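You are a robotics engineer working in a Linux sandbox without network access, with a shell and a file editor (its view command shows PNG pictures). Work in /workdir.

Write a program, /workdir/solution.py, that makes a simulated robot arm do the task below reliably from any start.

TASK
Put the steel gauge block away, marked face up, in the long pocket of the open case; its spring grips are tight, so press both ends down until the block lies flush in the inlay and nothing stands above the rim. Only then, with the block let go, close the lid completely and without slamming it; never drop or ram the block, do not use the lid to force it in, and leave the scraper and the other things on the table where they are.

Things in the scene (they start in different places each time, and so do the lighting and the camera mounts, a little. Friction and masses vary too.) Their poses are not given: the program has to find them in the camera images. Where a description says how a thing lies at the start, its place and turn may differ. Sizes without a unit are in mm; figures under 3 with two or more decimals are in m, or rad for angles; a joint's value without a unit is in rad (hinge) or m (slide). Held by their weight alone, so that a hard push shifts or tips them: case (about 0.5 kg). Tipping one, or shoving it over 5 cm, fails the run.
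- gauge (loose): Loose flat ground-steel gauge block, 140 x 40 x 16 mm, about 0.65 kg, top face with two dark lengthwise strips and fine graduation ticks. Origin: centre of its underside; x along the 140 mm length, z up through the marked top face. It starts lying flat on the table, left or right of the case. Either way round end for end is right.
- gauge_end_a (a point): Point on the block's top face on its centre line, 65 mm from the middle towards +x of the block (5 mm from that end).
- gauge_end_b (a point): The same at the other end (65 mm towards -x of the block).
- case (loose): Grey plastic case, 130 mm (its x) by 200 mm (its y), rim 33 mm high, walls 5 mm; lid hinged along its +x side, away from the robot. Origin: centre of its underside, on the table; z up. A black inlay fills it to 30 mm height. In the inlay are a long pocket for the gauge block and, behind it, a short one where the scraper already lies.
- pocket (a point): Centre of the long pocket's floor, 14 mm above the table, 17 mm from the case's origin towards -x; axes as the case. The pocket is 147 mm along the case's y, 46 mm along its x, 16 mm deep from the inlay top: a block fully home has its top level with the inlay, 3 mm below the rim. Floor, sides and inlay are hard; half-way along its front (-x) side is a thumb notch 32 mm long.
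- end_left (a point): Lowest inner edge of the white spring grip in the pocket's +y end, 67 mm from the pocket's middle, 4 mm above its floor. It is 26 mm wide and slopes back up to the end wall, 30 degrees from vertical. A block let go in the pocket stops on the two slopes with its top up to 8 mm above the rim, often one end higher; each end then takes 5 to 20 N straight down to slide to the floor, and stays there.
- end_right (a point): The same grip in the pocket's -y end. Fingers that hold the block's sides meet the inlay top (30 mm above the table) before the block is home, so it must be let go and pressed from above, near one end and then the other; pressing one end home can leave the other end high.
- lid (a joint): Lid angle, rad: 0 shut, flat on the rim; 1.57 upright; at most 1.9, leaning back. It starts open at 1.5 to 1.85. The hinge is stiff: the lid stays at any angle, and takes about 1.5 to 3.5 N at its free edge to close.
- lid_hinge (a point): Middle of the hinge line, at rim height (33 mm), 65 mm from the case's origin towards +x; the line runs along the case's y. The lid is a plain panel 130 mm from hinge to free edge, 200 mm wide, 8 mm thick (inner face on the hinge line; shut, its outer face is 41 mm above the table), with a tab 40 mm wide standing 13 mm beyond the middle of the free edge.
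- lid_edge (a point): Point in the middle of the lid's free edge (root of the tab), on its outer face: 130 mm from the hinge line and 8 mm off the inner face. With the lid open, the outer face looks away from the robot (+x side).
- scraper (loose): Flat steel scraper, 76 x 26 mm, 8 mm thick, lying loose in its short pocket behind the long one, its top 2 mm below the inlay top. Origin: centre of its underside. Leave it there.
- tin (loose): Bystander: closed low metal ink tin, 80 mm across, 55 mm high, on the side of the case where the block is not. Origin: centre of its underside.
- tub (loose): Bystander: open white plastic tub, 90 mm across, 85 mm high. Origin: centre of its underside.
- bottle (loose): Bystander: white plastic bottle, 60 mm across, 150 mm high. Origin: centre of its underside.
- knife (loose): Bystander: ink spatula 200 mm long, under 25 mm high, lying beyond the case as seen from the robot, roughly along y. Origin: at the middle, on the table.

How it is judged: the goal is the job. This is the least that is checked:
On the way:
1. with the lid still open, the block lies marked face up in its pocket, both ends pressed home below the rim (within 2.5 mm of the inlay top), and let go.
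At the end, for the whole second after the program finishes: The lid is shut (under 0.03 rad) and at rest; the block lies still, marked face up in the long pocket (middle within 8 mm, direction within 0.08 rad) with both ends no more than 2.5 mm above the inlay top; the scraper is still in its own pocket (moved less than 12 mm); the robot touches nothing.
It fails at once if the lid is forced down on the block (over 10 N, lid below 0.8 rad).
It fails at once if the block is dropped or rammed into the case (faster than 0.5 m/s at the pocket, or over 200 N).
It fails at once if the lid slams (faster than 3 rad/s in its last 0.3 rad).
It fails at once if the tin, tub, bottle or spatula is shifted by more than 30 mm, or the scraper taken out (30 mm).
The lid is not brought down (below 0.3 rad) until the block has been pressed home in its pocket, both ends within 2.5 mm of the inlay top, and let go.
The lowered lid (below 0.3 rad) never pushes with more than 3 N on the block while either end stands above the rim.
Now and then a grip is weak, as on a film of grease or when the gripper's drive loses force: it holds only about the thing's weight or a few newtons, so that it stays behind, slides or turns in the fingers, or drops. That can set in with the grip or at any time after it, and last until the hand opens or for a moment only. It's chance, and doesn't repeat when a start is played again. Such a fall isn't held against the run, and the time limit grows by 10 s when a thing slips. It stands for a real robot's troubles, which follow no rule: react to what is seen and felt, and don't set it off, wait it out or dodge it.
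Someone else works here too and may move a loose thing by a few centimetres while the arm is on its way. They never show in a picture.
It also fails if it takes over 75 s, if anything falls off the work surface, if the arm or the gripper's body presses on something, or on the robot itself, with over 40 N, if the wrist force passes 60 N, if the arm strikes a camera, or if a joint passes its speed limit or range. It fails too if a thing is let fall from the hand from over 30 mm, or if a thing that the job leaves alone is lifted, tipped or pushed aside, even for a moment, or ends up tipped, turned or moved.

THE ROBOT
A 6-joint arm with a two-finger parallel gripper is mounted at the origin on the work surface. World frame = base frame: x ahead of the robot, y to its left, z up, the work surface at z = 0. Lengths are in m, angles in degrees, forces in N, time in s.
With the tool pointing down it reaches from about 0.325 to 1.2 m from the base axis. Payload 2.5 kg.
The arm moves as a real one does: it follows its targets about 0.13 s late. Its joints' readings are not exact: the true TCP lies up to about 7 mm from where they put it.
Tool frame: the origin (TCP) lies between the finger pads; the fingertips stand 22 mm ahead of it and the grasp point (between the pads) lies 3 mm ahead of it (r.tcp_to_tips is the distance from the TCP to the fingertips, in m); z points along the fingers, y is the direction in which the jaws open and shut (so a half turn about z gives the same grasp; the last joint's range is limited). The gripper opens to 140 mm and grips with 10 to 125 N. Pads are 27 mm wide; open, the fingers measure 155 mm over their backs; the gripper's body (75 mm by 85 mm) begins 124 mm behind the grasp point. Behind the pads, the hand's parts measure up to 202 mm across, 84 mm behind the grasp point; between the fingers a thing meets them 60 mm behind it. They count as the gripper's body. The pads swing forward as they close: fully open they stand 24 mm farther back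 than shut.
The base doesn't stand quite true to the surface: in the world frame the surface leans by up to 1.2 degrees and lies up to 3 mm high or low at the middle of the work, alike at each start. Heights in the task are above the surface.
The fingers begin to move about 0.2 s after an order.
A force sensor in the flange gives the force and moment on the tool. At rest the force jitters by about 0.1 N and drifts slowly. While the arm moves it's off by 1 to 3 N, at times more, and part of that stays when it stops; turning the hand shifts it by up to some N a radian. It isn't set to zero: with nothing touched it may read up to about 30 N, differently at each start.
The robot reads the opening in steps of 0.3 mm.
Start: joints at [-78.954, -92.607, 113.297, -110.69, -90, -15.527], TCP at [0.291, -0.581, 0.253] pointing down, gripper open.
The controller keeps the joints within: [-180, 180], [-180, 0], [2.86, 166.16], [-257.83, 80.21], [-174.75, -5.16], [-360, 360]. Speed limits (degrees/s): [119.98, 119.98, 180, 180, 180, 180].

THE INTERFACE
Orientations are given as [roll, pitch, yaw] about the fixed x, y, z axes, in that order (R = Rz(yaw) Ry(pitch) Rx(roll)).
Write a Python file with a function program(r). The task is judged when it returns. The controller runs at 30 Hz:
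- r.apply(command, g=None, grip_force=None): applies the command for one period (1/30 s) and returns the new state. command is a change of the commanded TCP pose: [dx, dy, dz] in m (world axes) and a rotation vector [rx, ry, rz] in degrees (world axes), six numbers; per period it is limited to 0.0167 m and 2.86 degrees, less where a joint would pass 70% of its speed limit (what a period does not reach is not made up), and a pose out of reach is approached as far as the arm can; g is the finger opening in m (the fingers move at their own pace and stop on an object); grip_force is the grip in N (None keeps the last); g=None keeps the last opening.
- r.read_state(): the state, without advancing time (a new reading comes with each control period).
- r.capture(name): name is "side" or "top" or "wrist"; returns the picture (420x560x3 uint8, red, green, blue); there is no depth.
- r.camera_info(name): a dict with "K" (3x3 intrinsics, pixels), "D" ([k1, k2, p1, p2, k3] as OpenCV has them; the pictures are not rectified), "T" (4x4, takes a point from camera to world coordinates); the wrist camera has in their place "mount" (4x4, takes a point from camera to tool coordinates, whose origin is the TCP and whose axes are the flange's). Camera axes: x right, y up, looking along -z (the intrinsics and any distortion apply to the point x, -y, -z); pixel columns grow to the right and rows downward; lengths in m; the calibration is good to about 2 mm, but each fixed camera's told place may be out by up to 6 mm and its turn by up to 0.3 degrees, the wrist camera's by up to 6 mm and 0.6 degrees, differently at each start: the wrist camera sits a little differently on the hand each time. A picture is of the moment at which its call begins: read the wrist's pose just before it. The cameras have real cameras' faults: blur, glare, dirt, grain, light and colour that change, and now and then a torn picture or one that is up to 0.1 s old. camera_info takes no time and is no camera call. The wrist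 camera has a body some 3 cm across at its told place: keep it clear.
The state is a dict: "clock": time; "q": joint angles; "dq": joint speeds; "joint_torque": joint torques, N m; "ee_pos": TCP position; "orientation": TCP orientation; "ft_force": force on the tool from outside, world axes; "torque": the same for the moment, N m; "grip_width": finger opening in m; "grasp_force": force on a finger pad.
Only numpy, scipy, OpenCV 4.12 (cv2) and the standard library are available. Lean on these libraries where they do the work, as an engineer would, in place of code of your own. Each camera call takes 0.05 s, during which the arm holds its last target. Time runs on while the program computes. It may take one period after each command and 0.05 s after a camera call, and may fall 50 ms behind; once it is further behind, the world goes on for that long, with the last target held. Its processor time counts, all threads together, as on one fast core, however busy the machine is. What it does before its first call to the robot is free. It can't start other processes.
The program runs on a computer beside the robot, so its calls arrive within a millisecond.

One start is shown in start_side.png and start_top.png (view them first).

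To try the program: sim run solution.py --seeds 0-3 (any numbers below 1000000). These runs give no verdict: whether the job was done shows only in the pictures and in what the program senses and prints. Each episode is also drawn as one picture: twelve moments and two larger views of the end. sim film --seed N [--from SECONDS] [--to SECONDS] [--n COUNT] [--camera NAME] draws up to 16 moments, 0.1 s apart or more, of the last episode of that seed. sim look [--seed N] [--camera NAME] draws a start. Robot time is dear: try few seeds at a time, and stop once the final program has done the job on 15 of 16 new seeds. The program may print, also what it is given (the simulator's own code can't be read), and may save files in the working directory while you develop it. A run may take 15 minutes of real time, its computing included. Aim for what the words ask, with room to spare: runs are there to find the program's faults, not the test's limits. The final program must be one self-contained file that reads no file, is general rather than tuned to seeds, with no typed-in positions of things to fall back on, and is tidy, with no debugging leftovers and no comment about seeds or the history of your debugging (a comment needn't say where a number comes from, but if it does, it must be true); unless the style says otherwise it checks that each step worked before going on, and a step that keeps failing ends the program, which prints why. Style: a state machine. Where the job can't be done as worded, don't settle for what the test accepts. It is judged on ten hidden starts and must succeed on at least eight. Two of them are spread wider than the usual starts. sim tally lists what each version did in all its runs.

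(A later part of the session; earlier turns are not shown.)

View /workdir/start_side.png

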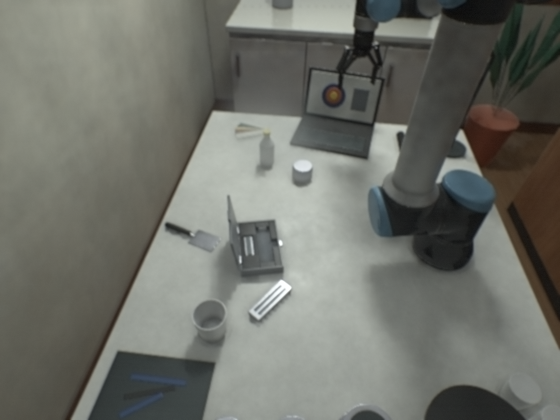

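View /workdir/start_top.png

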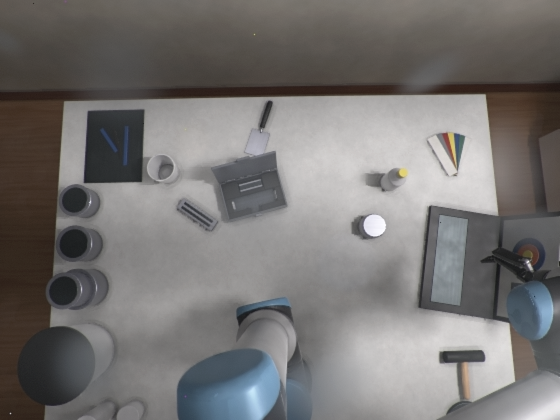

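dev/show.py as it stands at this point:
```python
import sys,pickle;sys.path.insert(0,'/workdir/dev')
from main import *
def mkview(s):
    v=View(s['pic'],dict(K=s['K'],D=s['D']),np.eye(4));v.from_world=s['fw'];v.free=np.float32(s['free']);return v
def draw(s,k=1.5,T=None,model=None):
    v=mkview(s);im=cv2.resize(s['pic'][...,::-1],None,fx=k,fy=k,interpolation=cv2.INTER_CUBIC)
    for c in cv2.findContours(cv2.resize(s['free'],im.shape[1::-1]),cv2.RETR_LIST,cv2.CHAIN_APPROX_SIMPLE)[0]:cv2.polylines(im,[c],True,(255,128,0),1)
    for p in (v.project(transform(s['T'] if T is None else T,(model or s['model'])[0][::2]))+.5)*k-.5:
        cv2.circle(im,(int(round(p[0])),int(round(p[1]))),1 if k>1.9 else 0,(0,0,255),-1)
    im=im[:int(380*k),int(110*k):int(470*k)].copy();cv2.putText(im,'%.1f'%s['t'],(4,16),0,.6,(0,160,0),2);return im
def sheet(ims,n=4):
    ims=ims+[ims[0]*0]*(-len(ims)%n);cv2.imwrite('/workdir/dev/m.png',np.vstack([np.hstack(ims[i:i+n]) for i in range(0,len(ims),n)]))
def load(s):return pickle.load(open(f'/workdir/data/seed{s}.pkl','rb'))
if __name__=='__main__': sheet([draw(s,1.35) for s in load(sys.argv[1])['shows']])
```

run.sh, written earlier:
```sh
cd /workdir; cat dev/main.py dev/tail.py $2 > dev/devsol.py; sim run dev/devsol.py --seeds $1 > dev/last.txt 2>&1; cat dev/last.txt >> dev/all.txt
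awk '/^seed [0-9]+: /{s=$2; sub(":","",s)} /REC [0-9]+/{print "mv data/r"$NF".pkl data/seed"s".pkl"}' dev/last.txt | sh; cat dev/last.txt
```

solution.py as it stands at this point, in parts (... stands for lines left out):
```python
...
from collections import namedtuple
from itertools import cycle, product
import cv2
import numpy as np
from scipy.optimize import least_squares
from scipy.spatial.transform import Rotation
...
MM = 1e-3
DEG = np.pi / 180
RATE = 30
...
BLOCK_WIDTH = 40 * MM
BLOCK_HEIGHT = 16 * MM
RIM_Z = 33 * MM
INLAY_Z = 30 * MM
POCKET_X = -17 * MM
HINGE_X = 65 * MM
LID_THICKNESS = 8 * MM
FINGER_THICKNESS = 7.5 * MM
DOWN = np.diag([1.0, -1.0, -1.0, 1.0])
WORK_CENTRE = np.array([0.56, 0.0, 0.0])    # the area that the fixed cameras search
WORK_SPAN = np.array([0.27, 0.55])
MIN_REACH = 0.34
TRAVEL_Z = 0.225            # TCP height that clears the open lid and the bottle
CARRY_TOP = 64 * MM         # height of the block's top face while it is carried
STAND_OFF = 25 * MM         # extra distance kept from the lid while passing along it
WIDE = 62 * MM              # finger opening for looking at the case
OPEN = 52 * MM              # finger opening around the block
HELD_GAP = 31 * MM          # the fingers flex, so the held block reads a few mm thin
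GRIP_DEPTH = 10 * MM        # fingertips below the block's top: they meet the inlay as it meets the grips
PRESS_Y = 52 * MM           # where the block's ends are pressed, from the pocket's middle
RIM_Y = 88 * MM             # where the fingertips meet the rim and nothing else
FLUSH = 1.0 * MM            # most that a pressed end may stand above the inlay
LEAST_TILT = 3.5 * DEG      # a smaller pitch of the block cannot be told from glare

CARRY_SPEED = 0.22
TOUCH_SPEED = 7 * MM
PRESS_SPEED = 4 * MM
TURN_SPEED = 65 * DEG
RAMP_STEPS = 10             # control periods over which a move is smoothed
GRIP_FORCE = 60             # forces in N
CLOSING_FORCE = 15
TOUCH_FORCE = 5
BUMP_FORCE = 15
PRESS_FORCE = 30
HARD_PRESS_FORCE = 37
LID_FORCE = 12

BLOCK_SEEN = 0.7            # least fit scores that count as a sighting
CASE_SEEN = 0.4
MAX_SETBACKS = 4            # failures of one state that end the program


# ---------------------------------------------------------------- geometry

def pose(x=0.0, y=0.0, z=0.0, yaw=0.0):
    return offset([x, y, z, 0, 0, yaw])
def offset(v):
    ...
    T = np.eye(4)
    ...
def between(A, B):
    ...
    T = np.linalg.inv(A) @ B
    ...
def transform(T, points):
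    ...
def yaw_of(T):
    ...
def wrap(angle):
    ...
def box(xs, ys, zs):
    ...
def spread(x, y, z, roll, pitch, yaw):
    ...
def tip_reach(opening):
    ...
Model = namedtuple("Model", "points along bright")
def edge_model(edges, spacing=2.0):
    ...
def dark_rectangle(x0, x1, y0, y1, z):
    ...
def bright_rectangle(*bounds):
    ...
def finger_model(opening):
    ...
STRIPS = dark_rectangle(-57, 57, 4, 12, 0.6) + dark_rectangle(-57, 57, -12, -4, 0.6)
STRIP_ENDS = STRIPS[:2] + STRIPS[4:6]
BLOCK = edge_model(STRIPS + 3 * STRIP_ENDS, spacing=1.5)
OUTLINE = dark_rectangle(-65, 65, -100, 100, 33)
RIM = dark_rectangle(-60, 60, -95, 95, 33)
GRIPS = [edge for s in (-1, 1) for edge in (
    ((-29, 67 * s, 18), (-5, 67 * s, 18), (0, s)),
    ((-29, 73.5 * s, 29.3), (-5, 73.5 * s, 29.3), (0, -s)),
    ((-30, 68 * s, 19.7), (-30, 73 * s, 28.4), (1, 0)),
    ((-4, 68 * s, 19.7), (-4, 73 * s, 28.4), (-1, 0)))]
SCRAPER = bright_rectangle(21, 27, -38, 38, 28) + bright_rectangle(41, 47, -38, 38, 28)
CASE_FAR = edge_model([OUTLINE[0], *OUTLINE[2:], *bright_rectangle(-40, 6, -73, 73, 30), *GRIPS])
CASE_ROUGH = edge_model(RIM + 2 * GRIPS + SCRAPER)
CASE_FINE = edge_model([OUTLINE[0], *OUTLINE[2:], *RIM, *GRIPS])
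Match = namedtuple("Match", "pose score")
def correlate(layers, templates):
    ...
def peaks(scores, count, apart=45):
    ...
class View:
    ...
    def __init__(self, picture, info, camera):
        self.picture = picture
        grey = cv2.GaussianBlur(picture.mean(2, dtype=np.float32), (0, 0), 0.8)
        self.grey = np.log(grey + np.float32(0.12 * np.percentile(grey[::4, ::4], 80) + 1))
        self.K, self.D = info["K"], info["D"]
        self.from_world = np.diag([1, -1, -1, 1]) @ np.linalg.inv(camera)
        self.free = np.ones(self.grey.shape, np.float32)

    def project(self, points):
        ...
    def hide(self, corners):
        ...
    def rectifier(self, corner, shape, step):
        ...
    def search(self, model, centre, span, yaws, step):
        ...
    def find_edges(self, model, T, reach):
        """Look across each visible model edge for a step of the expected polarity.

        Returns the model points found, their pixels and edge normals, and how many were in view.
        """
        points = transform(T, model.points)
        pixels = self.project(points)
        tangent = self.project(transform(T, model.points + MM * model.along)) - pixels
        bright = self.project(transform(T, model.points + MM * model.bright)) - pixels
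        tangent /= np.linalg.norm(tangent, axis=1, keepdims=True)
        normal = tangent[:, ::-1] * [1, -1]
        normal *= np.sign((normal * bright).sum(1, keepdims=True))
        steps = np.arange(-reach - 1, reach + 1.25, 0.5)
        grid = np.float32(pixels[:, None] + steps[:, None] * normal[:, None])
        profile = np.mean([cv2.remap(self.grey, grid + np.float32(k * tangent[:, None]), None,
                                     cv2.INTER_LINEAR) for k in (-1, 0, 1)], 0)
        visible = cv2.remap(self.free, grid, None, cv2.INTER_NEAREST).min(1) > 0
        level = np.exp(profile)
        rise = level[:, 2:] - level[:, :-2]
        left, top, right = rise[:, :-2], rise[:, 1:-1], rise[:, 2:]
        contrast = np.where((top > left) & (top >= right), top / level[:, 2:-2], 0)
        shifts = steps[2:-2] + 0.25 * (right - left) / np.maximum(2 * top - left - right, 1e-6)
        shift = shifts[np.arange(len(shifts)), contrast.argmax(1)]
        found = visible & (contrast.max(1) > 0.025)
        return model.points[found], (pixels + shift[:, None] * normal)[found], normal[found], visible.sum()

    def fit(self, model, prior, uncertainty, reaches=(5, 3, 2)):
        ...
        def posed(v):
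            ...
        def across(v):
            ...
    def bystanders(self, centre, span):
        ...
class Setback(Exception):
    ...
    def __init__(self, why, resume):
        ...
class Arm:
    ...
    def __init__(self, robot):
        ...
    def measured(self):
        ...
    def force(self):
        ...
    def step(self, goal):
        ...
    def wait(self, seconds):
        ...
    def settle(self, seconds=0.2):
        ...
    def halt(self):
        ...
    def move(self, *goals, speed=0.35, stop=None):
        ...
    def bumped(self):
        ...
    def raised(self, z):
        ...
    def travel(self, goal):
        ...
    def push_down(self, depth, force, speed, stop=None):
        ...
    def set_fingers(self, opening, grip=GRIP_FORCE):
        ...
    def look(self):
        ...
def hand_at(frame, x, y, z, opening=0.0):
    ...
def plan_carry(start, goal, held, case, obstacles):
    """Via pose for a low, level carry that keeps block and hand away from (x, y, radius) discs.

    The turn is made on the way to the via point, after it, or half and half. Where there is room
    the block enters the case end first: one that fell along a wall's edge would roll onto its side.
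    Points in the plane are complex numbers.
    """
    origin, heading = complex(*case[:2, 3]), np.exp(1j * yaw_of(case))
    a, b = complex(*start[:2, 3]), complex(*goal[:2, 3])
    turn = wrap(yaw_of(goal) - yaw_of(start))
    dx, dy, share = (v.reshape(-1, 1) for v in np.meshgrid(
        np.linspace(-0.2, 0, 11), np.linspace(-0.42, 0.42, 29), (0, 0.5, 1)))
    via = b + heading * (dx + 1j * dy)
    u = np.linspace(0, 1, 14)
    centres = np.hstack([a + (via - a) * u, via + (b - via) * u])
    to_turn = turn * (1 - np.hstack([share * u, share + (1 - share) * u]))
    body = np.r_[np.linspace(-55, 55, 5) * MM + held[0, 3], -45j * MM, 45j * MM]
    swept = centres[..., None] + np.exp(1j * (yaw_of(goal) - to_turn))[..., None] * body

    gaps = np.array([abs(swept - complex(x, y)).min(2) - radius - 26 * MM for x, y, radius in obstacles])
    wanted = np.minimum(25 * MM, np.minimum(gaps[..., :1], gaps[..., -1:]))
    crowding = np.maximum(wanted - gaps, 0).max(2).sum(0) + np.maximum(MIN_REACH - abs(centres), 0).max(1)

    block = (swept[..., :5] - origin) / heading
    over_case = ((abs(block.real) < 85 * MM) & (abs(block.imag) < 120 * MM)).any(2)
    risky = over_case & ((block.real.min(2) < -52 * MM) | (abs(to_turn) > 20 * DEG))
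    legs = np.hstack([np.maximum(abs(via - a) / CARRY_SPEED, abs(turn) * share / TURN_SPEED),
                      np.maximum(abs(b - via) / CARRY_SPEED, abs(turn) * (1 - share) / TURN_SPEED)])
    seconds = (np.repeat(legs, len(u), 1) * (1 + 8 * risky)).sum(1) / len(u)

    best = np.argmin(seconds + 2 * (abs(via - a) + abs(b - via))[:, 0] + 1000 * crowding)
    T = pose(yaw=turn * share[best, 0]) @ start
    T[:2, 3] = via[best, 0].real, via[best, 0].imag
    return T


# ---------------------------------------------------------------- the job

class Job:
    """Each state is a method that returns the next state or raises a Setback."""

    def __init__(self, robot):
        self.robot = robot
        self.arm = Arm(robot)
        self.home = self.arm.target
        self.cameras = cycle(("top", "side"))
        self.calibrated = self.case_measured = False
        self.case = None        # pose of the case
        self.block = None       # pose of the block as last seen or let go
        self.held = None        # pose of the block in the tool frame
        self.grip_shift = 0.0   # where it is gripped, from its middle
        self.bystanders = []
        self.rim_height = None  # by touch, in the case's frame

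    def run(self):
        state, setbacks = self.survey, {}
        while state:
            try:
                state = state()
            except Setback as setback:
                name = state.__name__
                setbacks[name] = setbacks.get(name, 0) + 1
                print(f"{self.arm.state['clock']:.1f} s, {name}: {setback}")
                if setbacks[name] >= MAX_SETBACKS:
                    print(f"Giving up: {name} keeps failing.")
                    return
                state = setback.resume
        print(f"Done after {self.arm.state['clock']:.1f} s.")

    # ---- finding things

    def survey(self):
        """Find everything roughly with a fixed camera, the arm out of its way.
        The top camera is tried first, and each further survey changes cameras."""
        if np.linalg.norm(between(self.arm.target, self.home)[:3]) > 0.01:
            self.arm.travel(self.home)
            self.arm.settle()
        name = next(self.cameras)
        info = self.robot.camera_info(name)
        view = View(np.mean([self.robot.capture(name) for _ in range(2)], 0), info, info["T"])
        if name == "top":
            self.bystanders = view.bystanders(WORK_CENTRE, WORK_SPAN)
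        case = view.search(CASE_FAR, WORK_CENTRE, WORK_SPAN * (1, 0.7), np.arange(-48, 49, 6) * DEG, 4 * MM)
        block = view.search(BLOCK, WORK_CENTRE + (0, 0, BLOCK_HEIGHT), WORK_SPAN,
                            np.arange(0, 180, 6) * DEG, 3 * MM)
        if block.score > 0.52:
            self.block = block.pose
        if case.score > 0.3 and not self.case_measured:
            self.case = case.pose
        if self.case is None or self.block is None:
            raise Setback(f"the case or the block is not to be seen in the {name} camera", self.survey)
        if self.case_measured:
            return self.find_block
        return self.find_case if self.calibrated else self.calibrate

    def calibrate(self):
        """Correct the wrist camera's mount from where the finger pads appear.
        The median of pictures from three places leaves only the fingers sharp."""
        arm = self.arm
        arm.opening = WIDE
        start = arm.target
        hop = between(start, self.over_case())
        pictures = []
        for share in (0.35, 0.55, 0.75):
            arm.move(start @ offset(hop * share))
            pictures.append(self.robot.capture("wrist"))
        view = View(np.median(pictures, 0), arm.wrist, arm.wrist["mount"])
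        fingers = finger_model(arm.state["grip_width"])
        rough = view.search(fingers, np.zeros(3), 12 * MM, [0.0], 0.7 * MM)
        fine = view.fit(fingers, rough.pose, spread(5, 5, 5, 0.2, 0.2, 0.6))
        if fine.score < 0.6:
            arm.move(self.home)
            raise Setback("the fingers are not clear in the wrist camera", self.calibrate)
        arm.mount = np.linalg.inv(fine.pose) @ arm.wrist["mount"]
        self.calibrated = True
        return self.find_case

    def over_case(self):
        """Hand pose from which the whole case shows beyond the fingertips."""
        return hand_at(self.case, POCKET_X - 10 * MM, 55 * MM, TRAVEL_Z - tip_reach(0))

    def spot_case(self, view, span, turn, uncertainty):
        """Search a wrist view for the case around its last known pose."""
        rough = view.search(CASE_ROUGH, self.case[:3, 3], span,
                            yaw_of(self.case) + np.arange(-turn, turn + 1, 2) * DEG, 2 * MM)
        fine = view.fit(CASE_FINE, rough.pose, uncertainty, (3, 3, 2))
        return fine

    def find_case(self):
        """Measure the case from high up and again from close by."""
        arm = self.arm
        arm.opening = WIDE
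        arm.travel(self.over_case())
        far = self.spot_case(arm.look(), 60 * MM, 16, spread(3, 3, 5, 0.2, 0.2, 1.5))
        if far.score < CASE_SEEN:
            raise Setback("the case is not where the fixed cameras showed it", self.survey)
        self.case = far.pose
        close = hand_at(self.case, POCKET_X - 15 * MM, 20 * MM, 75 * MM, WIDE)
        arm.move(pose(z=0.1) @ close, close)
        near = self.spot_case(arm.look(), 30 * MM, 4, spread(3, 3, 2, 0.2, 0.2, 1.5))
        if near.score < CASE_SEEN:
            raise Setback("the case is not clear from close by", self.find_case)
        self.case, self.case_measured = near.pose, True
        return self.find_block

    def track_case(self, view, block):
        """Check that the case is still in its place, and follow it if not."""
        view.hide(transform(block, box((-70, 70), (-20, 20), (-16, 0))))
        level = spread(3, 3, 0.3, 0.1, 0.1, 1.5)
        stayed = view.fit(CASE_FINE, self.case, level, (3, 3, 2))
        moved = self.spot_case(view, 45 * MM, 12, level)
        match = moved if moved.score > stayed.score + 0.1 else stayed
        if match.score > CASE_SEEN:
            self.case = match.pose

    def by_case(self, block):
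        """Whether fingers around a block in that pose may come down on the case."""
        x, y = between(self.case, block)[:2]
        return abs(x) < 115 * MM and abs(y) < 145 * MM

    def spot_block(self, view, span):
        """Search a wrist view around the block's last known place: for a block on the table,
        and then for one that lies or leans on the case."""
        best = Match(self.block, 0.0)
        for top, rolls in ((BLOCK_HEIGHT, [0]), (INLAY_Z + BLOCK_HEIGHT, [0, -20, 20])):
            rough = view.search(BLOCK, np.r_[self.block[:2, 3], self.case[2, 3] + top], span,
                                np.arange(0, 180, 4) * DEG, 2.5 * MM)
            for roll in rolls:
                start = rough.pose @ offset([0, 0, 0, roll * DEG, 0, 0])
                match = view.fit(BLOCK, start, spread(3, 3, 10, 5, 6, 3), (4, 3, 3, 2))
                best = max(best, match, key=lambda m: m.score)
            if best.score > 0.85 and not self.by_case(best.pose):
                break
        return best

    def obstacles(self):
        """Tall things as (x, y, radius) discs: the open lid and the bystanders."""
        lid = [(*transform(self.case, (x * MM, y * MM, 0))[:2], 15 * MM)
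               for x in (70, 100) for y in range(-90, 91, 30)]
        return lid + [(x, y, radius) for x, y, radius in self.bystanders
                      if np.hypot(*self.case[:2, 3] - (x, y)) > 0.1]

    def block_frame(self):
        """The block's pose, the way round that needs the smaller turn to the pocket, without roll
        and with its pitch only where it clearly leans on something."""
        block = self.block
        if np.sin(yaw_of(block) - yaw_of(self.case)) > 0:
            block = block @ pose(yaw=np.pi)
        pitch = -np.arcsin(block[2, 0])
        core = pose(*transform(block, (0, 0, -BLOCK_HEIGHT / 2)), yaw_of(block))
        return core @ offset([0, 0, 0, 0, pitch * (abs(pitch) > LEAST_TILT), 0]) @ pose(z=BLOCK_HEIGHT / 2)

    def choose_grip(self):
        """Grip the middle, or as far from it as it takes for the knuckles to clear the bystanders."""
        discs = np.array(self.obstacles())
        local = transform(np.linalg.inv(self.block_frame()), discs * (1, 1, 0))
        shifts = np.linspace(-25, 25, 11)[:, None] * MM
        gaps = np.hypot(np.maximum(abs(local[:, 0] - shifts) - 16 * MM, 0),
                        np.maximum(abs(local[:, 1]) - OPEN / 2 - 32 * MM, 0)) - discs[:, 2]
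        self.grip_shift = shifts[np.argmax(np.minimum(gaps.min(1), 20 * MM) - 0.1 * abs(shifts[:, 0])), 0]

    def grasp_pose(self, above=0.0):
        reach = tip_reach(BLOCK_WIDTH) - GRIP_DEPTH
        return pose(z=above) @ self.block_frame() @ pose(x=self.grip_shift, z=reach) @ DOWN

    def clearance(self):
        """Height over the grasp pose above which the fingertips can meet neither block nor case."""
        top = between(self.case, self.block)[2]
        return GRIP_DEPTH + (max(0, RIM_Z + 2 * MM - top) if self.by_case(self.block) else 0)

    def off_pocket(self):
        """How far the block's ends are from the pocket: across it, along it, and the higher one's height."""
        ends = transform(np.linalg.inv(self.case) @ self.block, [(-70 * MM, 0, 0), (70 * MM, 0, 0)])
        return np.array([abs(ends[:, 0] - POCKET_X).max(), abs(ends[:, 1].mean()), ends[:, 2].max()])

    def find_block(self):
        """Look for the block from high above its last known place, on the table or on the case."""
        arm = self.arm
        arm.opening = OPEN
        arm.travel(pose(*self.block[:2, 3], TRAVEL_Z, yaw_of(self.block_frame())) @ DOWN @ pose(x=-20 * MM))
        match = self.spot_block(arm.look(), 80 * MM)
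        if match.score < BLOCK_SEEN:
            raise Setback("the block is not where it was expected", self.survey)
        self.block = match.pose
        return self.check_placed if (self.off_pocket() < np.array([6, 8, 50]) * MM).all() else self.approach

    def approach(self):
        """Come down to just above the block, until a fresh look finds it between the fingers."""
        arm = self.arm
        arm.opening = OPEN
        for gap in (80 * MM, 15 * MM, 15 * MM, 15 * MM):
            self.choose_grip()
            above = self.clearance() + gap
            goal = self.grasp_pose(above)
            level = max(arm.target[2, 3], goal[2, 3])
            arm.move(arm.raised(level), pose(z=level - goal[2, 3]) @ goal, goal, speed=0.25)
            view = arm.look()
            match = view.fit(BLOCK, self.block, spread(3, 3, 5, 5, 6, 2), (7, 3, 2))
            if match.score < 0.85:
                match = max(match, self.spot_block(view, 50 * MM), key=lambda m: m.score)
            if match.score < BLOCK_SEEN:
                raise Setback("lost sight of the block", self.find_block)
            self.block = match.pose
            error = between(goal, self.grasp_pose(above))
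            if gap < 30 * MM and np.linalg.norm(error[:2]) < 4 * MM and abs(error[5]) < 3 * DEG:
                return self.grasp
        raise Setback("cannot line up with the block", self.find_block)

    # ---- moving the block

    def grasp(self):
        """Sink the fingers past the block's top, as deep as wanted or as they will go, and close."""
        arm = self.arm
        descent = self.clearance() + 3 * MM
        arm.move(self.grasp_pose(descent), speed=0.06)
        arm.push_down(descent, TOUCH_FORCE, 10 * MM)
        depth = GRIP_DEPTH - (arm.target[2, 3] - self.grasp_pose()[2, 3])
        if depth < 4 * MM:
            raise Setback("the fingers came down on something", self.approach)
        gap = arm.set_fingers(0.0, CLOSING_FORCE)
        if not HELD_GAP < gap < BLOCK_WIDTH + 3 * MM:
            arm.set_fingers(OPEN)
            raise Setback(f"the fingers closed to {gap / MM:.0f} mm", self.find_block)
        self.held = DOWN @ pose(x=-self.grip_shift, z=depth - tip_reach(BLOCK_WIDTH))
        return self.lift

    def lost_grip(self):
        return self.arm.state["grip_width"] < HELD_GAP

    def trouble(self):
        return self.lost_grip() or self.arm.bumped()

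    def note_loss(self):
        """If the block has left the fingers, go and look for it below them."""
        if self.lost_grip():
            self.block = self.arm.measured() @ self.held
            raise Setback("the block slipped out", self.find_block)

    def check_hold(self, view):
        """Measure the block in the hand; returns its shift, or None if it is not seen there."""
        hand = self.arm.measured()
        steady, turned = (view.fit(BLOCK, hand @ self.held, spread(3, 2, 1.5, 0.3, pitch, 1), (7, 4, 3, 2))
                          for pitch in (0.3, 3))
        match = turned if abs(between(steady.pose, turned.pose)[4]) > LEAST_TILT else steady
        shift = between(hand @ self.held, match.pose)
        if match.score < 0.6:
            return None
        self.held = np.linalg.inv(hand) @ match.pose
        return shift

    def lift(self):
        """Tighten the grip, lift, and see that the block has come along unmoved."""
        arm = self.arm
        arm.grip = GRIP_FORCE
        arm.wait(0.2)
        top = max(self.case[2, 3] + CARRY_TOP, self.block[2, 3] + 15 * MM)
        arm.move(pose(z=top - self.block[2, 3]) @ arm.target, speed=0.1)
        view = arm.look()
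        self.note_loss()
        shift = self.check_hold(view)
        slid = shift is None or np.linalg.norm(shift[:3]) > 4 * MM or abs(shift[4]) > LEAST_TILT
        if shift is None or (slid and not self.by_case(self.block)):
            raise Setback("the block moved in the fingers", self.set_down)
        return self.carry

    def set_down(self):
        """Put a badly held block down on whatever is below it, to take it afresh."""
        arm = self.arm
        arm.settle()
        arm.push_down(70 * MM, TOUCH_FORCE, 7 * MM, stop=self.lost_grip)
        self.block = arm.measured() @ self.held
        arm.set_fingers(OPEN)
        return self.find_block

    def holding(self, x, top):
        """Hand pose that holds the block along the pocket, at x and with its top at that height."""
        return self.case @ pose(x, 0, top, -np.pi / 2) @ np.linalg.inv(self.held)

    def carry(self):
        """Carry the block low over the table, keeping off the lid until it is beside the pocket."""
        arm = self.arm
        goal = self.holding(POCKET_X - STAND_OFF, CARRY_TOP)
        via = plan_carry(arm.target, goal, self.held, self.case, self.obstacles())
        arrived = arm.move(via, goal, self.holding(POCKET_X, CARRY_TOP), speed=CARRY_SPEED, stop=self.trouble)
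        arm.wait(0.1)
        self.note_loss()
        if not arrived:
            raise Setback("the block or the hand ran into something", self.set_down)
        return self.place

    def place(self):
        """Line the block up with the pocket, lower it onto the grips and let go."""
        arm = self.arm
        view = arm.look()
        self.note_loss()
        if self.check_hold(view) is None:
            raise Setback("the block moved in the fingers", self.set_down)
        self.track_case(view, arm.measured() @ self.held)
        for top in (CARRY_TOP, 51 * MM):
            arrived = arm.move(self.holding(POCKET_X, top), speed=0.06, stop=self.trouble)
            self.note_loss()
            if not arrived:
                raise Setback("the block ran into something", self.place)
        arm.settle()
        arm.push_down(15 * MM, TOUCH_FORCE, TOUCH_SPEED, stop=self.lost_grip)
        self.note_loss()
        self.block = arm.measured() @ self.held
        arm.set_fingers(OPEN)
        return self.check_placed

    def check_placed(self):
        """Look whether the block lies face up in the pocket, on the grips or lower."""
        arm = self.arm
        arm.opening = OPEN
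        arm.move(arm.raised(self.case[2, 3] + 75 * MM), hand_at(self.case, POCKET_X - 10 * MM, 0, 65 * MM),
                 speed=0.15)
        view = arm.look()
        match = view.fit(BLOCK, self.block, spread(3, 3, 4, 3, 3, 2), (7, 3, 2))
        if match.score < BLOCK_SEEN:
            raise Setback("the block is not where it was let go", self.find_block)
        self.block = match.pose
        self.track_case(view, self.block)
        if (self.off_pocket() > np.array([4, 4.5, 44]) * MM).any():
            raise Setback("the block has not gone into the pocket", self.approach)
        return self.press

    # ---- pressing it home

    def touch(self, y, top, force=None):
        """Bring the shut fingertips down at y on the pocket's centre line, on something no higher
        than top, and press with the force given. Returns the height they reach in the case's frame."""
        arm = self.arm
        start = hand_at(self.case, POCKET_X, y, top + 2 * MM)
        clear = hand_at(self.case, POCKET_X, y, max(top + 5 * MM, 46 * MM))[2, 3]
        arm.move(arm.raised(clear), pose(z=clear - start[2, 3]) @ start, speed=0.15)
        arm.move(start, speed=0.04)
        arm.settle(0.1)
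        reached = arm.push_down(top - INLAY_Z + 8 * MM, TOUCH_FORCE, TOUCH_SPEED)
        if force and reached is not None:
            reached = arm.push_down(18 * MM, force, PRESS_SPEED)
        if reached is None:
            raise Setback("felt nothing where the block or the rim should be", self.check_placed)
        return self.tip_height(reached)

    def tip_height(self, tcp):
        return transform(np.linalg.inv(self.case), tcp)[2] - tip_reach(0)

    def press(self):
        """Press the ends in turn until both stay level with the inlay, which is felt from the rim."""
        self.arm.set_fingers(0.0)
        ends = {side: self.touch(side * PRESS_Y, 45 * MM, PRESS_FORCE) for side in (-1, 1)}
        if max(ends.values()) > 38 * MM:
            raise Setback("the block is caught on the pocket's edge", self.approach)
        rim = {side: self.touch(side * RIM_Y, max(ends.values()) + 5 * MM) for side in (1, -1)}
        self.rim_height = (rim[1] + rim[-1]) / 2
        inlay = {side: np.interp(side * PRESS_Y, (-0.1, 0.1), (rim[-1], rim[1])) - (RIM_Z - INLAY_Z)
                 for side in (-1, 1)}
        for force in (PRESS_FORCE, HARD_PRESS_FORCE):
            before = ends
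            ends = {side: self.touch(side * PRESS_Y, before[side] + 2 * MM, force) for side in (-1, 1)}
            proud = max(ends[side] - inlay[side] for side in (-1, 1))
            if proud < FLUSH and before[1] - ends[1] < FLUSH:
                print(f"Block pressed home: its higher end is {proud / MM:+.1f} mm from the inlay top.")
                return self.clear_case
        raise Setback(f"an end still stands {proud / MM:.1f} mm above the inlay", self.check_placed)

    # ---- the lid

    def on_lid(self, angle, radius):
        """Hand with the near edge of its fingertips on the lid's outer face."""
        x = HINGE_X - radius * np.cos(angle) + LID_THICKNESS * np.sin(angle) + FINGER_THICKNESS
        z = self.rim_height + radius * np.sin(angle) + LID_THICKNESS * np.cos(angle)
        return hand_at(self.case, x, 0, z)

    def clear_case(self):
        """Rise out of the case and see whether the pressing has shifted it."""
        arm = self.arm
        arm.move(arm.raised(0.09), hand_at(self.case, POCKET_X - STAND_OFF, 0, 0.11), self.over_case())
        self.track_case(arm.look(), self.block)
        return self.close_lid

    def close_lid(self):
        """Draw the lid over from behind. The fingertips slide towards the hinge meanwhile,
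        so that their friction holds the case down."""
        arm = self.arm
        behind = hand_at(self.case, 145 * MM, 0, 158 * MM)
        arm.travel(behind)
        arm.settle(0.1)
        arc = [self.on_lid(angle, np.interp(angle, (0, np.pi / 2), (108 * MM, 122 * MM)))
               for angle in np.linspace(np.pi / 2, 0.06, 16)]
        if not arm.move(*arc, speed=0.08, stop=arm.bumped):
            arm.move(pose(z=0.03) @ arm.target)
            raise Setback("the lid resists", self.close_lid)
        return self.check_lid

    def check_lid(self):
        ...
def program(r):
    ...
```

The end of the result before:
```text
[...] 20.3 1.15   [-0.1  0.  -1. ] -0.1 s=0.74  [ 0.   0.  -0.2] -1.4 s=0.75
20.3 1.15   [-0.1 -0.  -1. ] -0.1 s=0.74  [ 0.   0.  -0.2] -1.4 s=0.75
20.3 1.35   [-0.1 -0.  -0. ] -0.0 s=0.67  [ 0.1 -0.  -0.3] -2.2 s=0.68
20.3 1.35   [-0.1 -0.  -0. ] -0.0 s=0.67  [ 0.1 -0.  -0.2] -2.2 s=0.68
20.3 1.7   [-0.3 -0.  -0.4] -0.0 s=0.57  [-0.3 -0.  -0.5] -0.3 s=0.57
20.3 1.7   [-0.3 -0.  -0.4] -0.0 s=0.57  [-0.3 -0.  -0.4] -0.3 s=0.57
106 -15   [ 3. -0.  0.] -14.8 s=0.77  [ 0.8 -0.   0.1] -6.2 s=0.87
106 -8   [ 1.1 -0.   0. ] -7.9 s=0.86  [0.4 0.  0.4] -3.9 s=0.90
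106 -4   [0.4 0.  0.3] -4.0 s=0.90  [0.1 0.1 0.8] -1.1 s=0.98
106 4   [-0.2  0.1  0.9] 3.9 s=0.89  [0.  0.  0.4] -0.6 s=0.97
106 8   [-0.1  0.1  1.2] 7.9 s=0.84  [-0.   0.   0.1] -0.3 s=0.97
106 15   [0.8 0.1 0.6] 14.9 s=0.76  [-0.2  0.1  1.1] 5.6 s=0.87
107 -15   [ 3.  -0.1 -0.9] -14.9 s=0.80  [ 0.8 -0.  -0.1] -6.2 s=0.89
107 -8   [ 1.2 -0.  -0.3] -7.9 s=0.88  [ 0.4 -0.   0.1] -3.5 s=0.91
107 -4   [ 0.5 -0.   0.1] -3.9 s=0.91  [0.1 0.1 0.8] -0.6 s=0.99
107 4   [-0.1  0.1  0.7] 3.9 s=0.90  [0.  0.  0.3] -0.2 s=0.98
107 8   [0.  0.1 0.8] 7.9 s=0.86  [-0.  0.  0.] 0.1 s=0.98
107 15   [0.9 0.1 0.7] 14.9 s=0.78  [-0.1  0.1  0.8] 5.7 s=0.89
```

```bash
cd /workdir; python3 - <<'E'
exec(open('dev/ed.py').read())
rep('''        self.grey = np.log(grey + np.float32(0.12 * np.percentile(grey[::4, ::4], 80) + 1))
''','''        self.lift = np.float32(0.12 * np.percentile(grey[::4, ::4], 80) + 1)
        self.grey = np.log(grey + self.lift)    # much the same at any exposure
''')
rep('''        visible = cv2.remap(self.free, grid, None, cv2.INTER_NEAREST).min(1) > 0
        level = np.exp(profile)
''','''        level = np.exp(profile)
        washed_out = level.min(1) - self.lift > 200
        visible = (cv2.remap(self.free, grid, None, cv2.INTER_NEAREST).min(1) > 0) & ~washed_out
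''')
s=s.replace("self.lift =","self.black =").replace("grey + self.lift)","grey + self.black)").replace("- self.lift >","- self.black >")
rep("np.median(pictures, 0)","np.max(pictures, 0)")
rep("The median of pictures from three places leaves only the fingers sharp.","In the brightest of pictures from three places, only the fingers stay dark.")
cut("        steady, turned = (","        shift = between(hand",'''        steady = view.fit(BLOCK, hand @ self.held, spread(3, 2, 1.5, 0.3, 0.3, 1), (7, 4, 3, 2))
        turned = max((view.fit(BLOCK, hand @ self.held @ offset([0, 0, 0, 0, pitch * DEG, 0]),
                               spread(3, 2, 1.5, 0.3, 3, 1), (7, 3, 2)) for pitch in (-14, -5, 5, 14)),
                     key=lambda m: m.score)
        match = turned if turned.score > steady.score + 0.05 else steady
''')
rep("        if match.score < 0.6:\n            return None","        if match.score < BLOCK_STILL_SEEN:\n            return None")
rep("        if match.score < BLOCK_SEEN:\n            raise Setback(\"the block is not where it was let go\"","        if match.score < BLOCK_STILL_SEEN:\n            raise Setback(\"the block is not where it was let go\"")
rep("BLOCK_SEEN = 0.7            # least fit scores that count as a sighting\n","BLOCK_SEEN = 0.7            # least fit scores that count as a sighting\nBLOCK_STILL_SEEN = 0.55     # where its pose is known beforehand\n")
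rep("spread(3, 3, 4, 3, 3, 2)","spread(3, 3, 3, 2, 1, 2)")
cut("    def off_pocket(self)","    def find_block",'''    def at_pocket(self, tolerance):
        """Whether the block lies along the pocket. How deep it lies is left to touch."""
        ends = transform(np.linalg.inv(self.case) @ self.block, [(-70 * MM, 0, 0), (70 * MM, 0, 0)])
        DBG('ends', (ends * 1e3).round(1).tolist())
        return max(*abs(ends[:, 0] - POCKET_X), abs(ends[:, 1].mean())) < tolerance

''')
rep("(self.off_pocket() < np.array([6, 8, 50]) * MM).all()","self.at_pocket(8 * MM)")
rep("if (self.off_pocket() > np.array([4, 4.5, 44]) * MM).any():","if not self.at_pocket(5 * MM):")
rep("RIM_Y = 88 * MM ","RIM_Y = 95 * MM ")
cut("    def press(self):","    # ---- the lid",'''    def press(self):
        """Press each end of the block down."""
        self.arm.set_fingers(0.0)
        self.ends = {side: self.touch(side * PRESS_Y, 47 * MM, PRESS_FORCE) for side in (-1, 1)}
        if max(self.ends.values()) > 38 * MM:
            raise Setback("the block is caught on the pocket's edge", self.approach)
        return self.check_flush

    def check_flush(self):
        """Feel the rim, then press both ends again: each must be level with the inlay,
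        and the end pressed last must not sink, or it may have raised the other."""
        before = self.ends
        rim = {side: self.touch(side * RIM_Y, max(before.values()) + 5 * MM) for side in (1, -1)}
        self.rim_height = (rim[1] + rim[-1]) / 2
        self.ends = {side: self.touch(side * PRESS_Y, before[side] + 2 * MM, self.press_force)
                     for side in (-1, 1)}
        proud = max(end - np.interp(side * PRESS_Y, (-0.1, 0.1), (rim[-1], rim[1])) + RIM_Z - INLAY_Z
                    for side, end in self.ends.items())
        if proud > FLUSH or before[1] - self.ends[1] > FLUSH:
            self.press_force = HARD_PRESS_FORCE
            self.look_over_case()
            raise Setback(f"the block is not home yet ({proud / MM:+.1f} mm)", self.check_flush)
        print(f"Block pressed home: its higher end is {proud / MM:+.1f} mm from the inlay top.")
        self.look_over_case()
        return self.close_lid

    def look_over_case(self):
        """Rise out of the case and see whether the pressing has shifted it."""
        arm = self.arm
        arm.move(arm.raised(0.09), hand_at(self.case, POCKET_X - STAND_OFF, 0, 0.11), self.over_case())
        self.track_case(arm.look(), self.block)

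''')
cut("    def clear_case(self)","    def close_lid","")
rep('''        if proud > FLUSH or before[1] - self.ends[1] > FLUSH:
            self.press_force = HARD_PRESS_FORCE
            self.look_over_case()
''','''        self.look_over_case()
        if proud > FLUSH or before[1] - self.ends[1] > FLUSH:
            self.press_force = HARD_PRESS_FORCE
''')
rep('''inlay top.")
        self.look_over_case()
''','''inlay top.")
''')
rep("        self.rim_height = None  # by touch, in the case's frame\n","        self.ends = {}          # heights of its ends by touch, in the case's frame\n        self.rim_height = None  # likewise\n        self.press_force = PRESS_FORCE\n")
rep('''        fine = view.fit(CASE_FINE, rough.pose, uncertainty, (3, 3, 2))
        DBG('case', rough, fine, 'change', fmt(between(self.case, fine.pose))); SHOW(view, CASE_FINE, fine.pose)
        return fine
''','''        return view.fit(CASE_FINE, rough.pose, uncertainty, (3, 3, 2))
''')
rep("        if far.score <","        DBG('far', far)\n        if far.score <");rep("        if near.score <","        DBG('near', near); SHOW(view, CASE_FINE, near.pose) if 0 else None\n        if near.score <")
rep("DBG('stayed', stayed)","DBG('stayed', stayed, 'moved', moved); SHOW(view, CASE_FINE, stayed.pose)")
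save()
E
cd dev; cat > t10.py <<'E'
from show import *
import main
main.SHOW=lambda *a:None;main.DBG=lambda *a:None
class A:
    state=dict(grasp_force=0)
    def measured(s):return np.eye(4)
main.fmt=lambda v:''
def hold(v,T):
    j=Job.__new__(Job);j.arm=A();j.held=T;r=j.check_hold(v);return None if r is None else j.held
s=min(load(106)['shows'],key=lambda s:abs(s['t']-15.7))
for gain in (1,1.15,1.35,1.7,2.2):
    v=mkview(dict(s,pic=np.clip(s['pic']*1.*gain,0,255)));T=pose(*s['T'][:3,3],yaw_of(s['T']));h=hold(v,T)
    print(gain,'%.2f'%v.fit(BLOCK,T,spread(3,2,1.5,.3,.3,1)).score,None if h is None else (between(T,h)*[1e3,1e3,1e3,57,57,57]).round(1))
s=min(load(107)['shows'],key=lambda s:abs(s['t']-16.3));v=mkview(s)
for e in (-20,-15,-8,-4,4,8,15,20):
    h=hold(v,s['T']@offset([0,0,0,0,e*DEG,0]));print(e,None if h is None else (between(s['T'],h)*[1e3,1e3,1e3,57,57,57]).round(1))
E
python3 t10.py; cd ..; bash dev/run.sh 106,107,29,108 | grep -vE "grip shift|^ +[0-9.]+\]|spot|approach \[|carry \[|REC"
```

```text
1 0.85 [-0.1  0.1  0.3 -0.  -0.1 -0.1]
1.15 0.88 [-0.1  0.1  0.8 -0.  -0.   0. ]
1.35 0.92 [-0.2  0.1  0.6 -0.  -0.   0. ]
1.7 0.92 [-0.3 -0.   0.1 -0.  -0.   0.2]
2.2 0.93 [-0.5 -0.  -0.2 -0.   0.   0.2]
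-20 [ 0.1  0.1  0.9 -0.  -0.7  0. ]
-15 [ 0.1  0.   0.5 -0.  -0.5  0. ]
-8 [ 0.1  0.1  0.7 -0.  -0.6  0. ]
-4 [ 0.   0.   0.5 -0.  -0.3  0. ]
4 [ 0.1  0.   0.5 -0.  -0.5  0. ]
8 [ 0.1  0.1  0.9 -0.  -0.7  0. ]
15 [ 0.   0.   0.5 -0.  -0.3  0. ]
20 [ 0.   0.   0.1 -0.  -0.   0. ]
seed 106: ran (54.54 s, 0.89 s of it while the program computed)
  peaks (forces smoothed over 0.04 s; joint_speed as a share of its limit): {'wrist_N': 32.18, 'joint_speed': 0.39}
  printed:
    0.1 survey top [512.0 44.0 0.0 | 0.00 0.00 12.00] s=0.65 [551.0 -207.0 16.0 | 0.00 0.00 72.00] s=0.81
    2.6 fingers [0.0 0.7 0.0 | 0.00 0.00 0.00] s=0.76 [0.4 0.7 0.2 | -0.08 0.01 0.17] s=0.97
    4.0 far [516.3 43.4 3.1 | -0.05 -0.04 12.77] s=0.77
    5.3 near [515.2 43.1 2.4 | -0.28 -0.08 12.81] s=0.82
    7.2 ends [[-54.7, -316.1, 15.9], [17.3, -196.0, 15.1]]
    11.8 gap 0.039005 0.010333333333333283 16.33153349161148 [-0.1 -0.5  1.9]
    13.5 hold [552.2 -209.0 64.1 | -0.05 -0.17 -108.26] s=0.97 shift [-0.3 -0.0 -1.8 | 0.01 -0.19 -0.10] 60.11945128440857
    15.8 hold [498.2 39.4 66.4 | 0.02 -0.39 -77.36] s=0.84 shift [0.4 0.1 0.5 | -0.01 -0.14 -0.17] 60.112448930740356
    16.0 stayed [515.3 43.2 2.3 | -0.34 -0.10 12.82] s=0.73 moved [515.2 43.3 2.3 | -0.09 -0.03 12.83] s=0.71
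    19.0 placed top 0.038781162449118445
    20.4 placed [498.4 39.3 40.6 | 0.26 -0.75 -77.13] s=0.89
    20.6 stayed [515.5 43.0 2.3 | -0.38 -0.12 12.77] s=0.80 moved [515.4 43.0 2.2 | -0.09 -0.03 12.74] s=0.78
    20.6 ends [[-17.5, 69.9, 37.9], [-17.3, -70.0, 38.8]]
    26.4 touch -52 30 29.21
    32.4 touch 52 30 29.23
    34.6 touch 95 None 32.64
    37.9 touch -95 None 31.5
    41.2 touch -52 30 28.51
    44.6 touch 52 30 29.21
    46.1 stayed [517.1 43.2 2.3 | -0.39 -0.11 13.03] s=0.78 moved [517.0 43.3 2.3 | -0.01 0.01 13.01] s=0.79
    Block pressed home: its higher end is -0.2 mm from the inlay top.
    53.0 lid gap 0.12906990078027925
    Lid shut: it lies +0.1 mm from the rim.
    Done after 53.2 s.
seed 107: ran (55.93 s, 0.88 s of it while the program computed)
  peaks (forces smoothed over 0.04 s; joint_speed as a share of its limit): {'wrist_N': 31.14, 'joint_speed': 0.5}
  printed:
    0.1 survey top [536.0 -44.0 0.0 | 0.00 0.00 6.00] s=0.70 [446.0 -210.0 16.0 | 0.00 0.00 156.00] s=0.81
    2.5 fingers [0.7 1.4 0.0 | 0.00 0.00 0.00] s=0.74 [0.6 1.7 4.1 | -0.06 0.03 -0.02] s=0.94
    3.9 far [539.3 -44.3 3.0 | -0.05 -0.01 7.78] s=0.88
    5.1 near [538.1 -43.8 2.0 | -0.16 -0.10 7.76] s=0.88
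    7.2 ends [[-50.3, -186.6, 17.0], [-171.4, -116.3, 17.1]]
    11.8 gap 0.039005 0.010333333333333286 15.939957797527313 [-0.  -0.2  3.5]
    13.4 hold [446.9 -208.3 64.8 | 0.03 0.01 -22.30] s=0.98 shift [-0.2 0.1 -0.8 | 0.01 -0.04 0.09] 59.9773427861669
    16.5 hold [520.7 -45.9 65.9 | 0.05 -0.18 -82.19] s=0.98 shift [0.2 0.1 0.3 | -0.01 -0.05 0.05] 59.97712377256903
    16.7 stayed [537.9 -43.8 1.9 | -0.21 -0.13 7.80] s=0.86 moved [537.9 -43.8 1.8 | -0.07 -0.03 7.80] s=0.85
    19.6 placed top 0.040008525297214076
    21.0 placed [520.6 -46.2 39.2 | 0.46 -0.81 -82.33] s=0.99
    21.2 stayed [538.3 -44.1 1.8 | -0.25 -0.14 7.78] s=0.89 moved [538.3 -44.0 1.7 | -0.08 -0.03 7.78] s=0.87
    21.2 ends [[-17.6, 70.1, 36.8], [-17.9, -69.9, 38.2]]
    27.4 touch -52 30 29.73
    33.5 touch 52 30 29.57
    35.7 touch 95 None 32.91
    38.9 touch -95 None 32.47
    42.2 touch -52 30 29.29
    46.0 touch 52 30 29.54
    47.5 stayed [540.8 -45.0 1.8 | -0.26 -0.15 7.97] s=0.85 moved [540.7 -45.0 1.8 | -0.01 -0.01 7.95] s=0.85
    Block pressed home: its higher end is -0.3 mm from the inlay top.
    54.4 lid gap 0.10062877546157534
    Lid shut: it lies +0.1 mm from the rim.
    Done after 54.6 s.
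seed 29: ran (54.53 s, 1.04 s of it while the program computed)
  peaks (forces smoothed over 0.04 s; joint_speed as a share of its limit): {'wrist_N': 31.36, 'joint_speed': 0.34}
  printed:
    0.2 survey top [616.0 92.0 0.0 | 0.00 0.00 -6.00] s=0.57 [401.0 174.0 16.0 | 0.00 0.00 102.00] s=0.78
    3.0 fingers [-4.2 0.7 0.0 | 0.00 0.00 0.00] s=0.75 [-3.1 1.0 -0.8 | -0.12 -0.00 -0.11] s=0.95
    4.5 far [625.1 86.6 1.6 | -0.04 0.02 -8.38] s=0.68
    5.7 near [624.1 86.6 0.7 | -0.11 0.05 -8.34] s=0.71
    7.5 ends [[-205.3, -13.5, 16.9], [-248.2, 119.8, 19.3]]
    12.1 gap 0.039005 0.01033333333333328 15.6646129488945 [-0.3  0.5  1.9]
    13.8 hold [405.8 172.3 63.3 | -0.06 -0.08 -80.39] s=0.97 shift [-0.1 0.0 -1.0 | -0.00 -0.09 0.07] 59.39052074768817
    15.8 hold [606.9 89.2 64.0 | -0.17 -0.20 -98.39] s=0.92 shift [0.1 0.0 -0.3 | -0.05 -0.09 -0.06] 59.39093351912163
    16.0 stayed [623.9 86.6 0.7 | -0.12 0.05 -8.21] s=0.70 moved [623.9 86.6 0.7 | -0.03 -0.00 -8.20] s=0.69
    18.9 placed top 0.03947113818981539
    20.4 placed [606.7 89.0 38.2 | -1.25 -0.66 -98.36] s=0.93
    20.5 stayed [624.3 86.7 0.7 | -0.17 0.05 -8.33] s=0.73 moved [624.4 86.7 0.7 | -0.05 -0.01 -8.33] s=0.73
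    20.5 ends [[-17.8, 69.7, 36.9], [-17.9, -70.3, 38.1]]
    26.3 touch -52 30 29.81
    32.1 touch 52 30 29.39
    34.4 touch 95 None 32.61
    37.5 touch -95 None 32.76
    40.8 touch -52 30 29.44
    44.5 touch 52 30 29.4
    46.1 stayed [626.6 86.6 0.7 | -0.17 0.05 -8.93] s=0.64 moved [626.6 86.6 0.7 | -0.00 -0.00 -8.94] s=0.64
    Block pressed home: its higher end is -0.2 mm from the inlay top.
    53.0 lid gap 0.032925464492156165
    Lid shut: it lies +0.0 mm from the rim.
    Done after 53.2 s.
seed 108: ran (55.8 s, 1.05 s of it while the program computed)
  peaks (forces smoothed over 0.04 s; joint_speed as a share of its limit): {'wrist_N': 31.96, 'joint_speed': 0.37}; upsets: ['gauge was moved 27 mm at 4.9 s']
  printed:
    0.3 survey top [496.0 44.0 0.0 | 0.00 0.00 -6.00] s=0.49 [386.0 270.0 16.0 | 0.00 0.00 162.00] s=0.74
    2.9 fingers [-4.2 -0.7 0.0 | 0.00 0.00 0.00] s=0.76 [-3.9 -0.2 5.4 | -0.11 0.01 0.36] s=0.96
    4.3 far [507.5 41.1 2.8 | -0.02 0.03 -5.69] s=0.73
    5.6 near [507.1 41.4 1.8 | -0.18 -0.03 -5.62] s=0.74
    8.0 ends [[-83.2, 176.3, 18.6], [-218.0, 213.9, 17.8]]
    12.6 gap 0.039005 0.010333333333333276 15.782118737697601 [-1.   0.9  2.7]
    14.2 hold [374.9 249.8 65.1 | -0.04 0.04 -21.21] s=0.97 shift [-0.0 0.0 -0.3 | -0.00 -0.02 -0.03] 59.59607720375061
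    17.4 hold [489.5 43.2 65.6 | -0.06 -0.13 -95.67] s=0.97 shift [0.2 -0.0 0.3 | -0.02 0.04 -0.05] 59.58545744419098
    17.6 stayed [507.0 41.3 1.8 | -0.23 -0.04 -5.43] s=0.76 moved [506.9 41.4 1.8 | -0.07 -0.03 -5.40] s=0.75
    20.3 placed top 0.04064317995266942
    21.8 placed [489.4 43.1 39.1 | -0.24 -0.48 -95.55] s=0.99
    21.9 stayed [507.5 41.1 1.8 | -0.28 -0.06 -5.64] s=0.74 moved [507.5 41.2 1.7 | -0.09 -0.03 -5.64] s=0.73
    21.9 ends [[-18.2, 70.0, 37.1], [-18.0, -70.0, 37.6]]
    27.7 touch -52 30 29.33
    33.4 touch 52 30 29.48
    35.6 touch 95 None 32.75
    38.8 touch -95 None 32.49
    42.1 touch -52 30 29.3
    45.8 touch 52 30 29.47
    47.4 stayed [509.6 40.6 1.8 | -0.29 -0.05 -5.83] s=0.68 moved [509.5 40.7 1.8 | -0.01 0.01 -5.84] s=0.68
    Block pressed home: its higher end is -0.2 mm from the inlay top.
    54.3 lid gap 0.10889279734252466
    Lid shut: it lies +0.1 mm from the rim.
    Done after 54.5 s.
seed 29 drawn, picture: /workdir/pics/film_48_29.png
seed 106 drawn, picture: /workdir/pics/film_48_106.png
seed 107 drawn, picture: /workdir/pics/film_48_107.png
seed 108 drawn, picture: /workdir/pics/film_48_108.png
4 run
```

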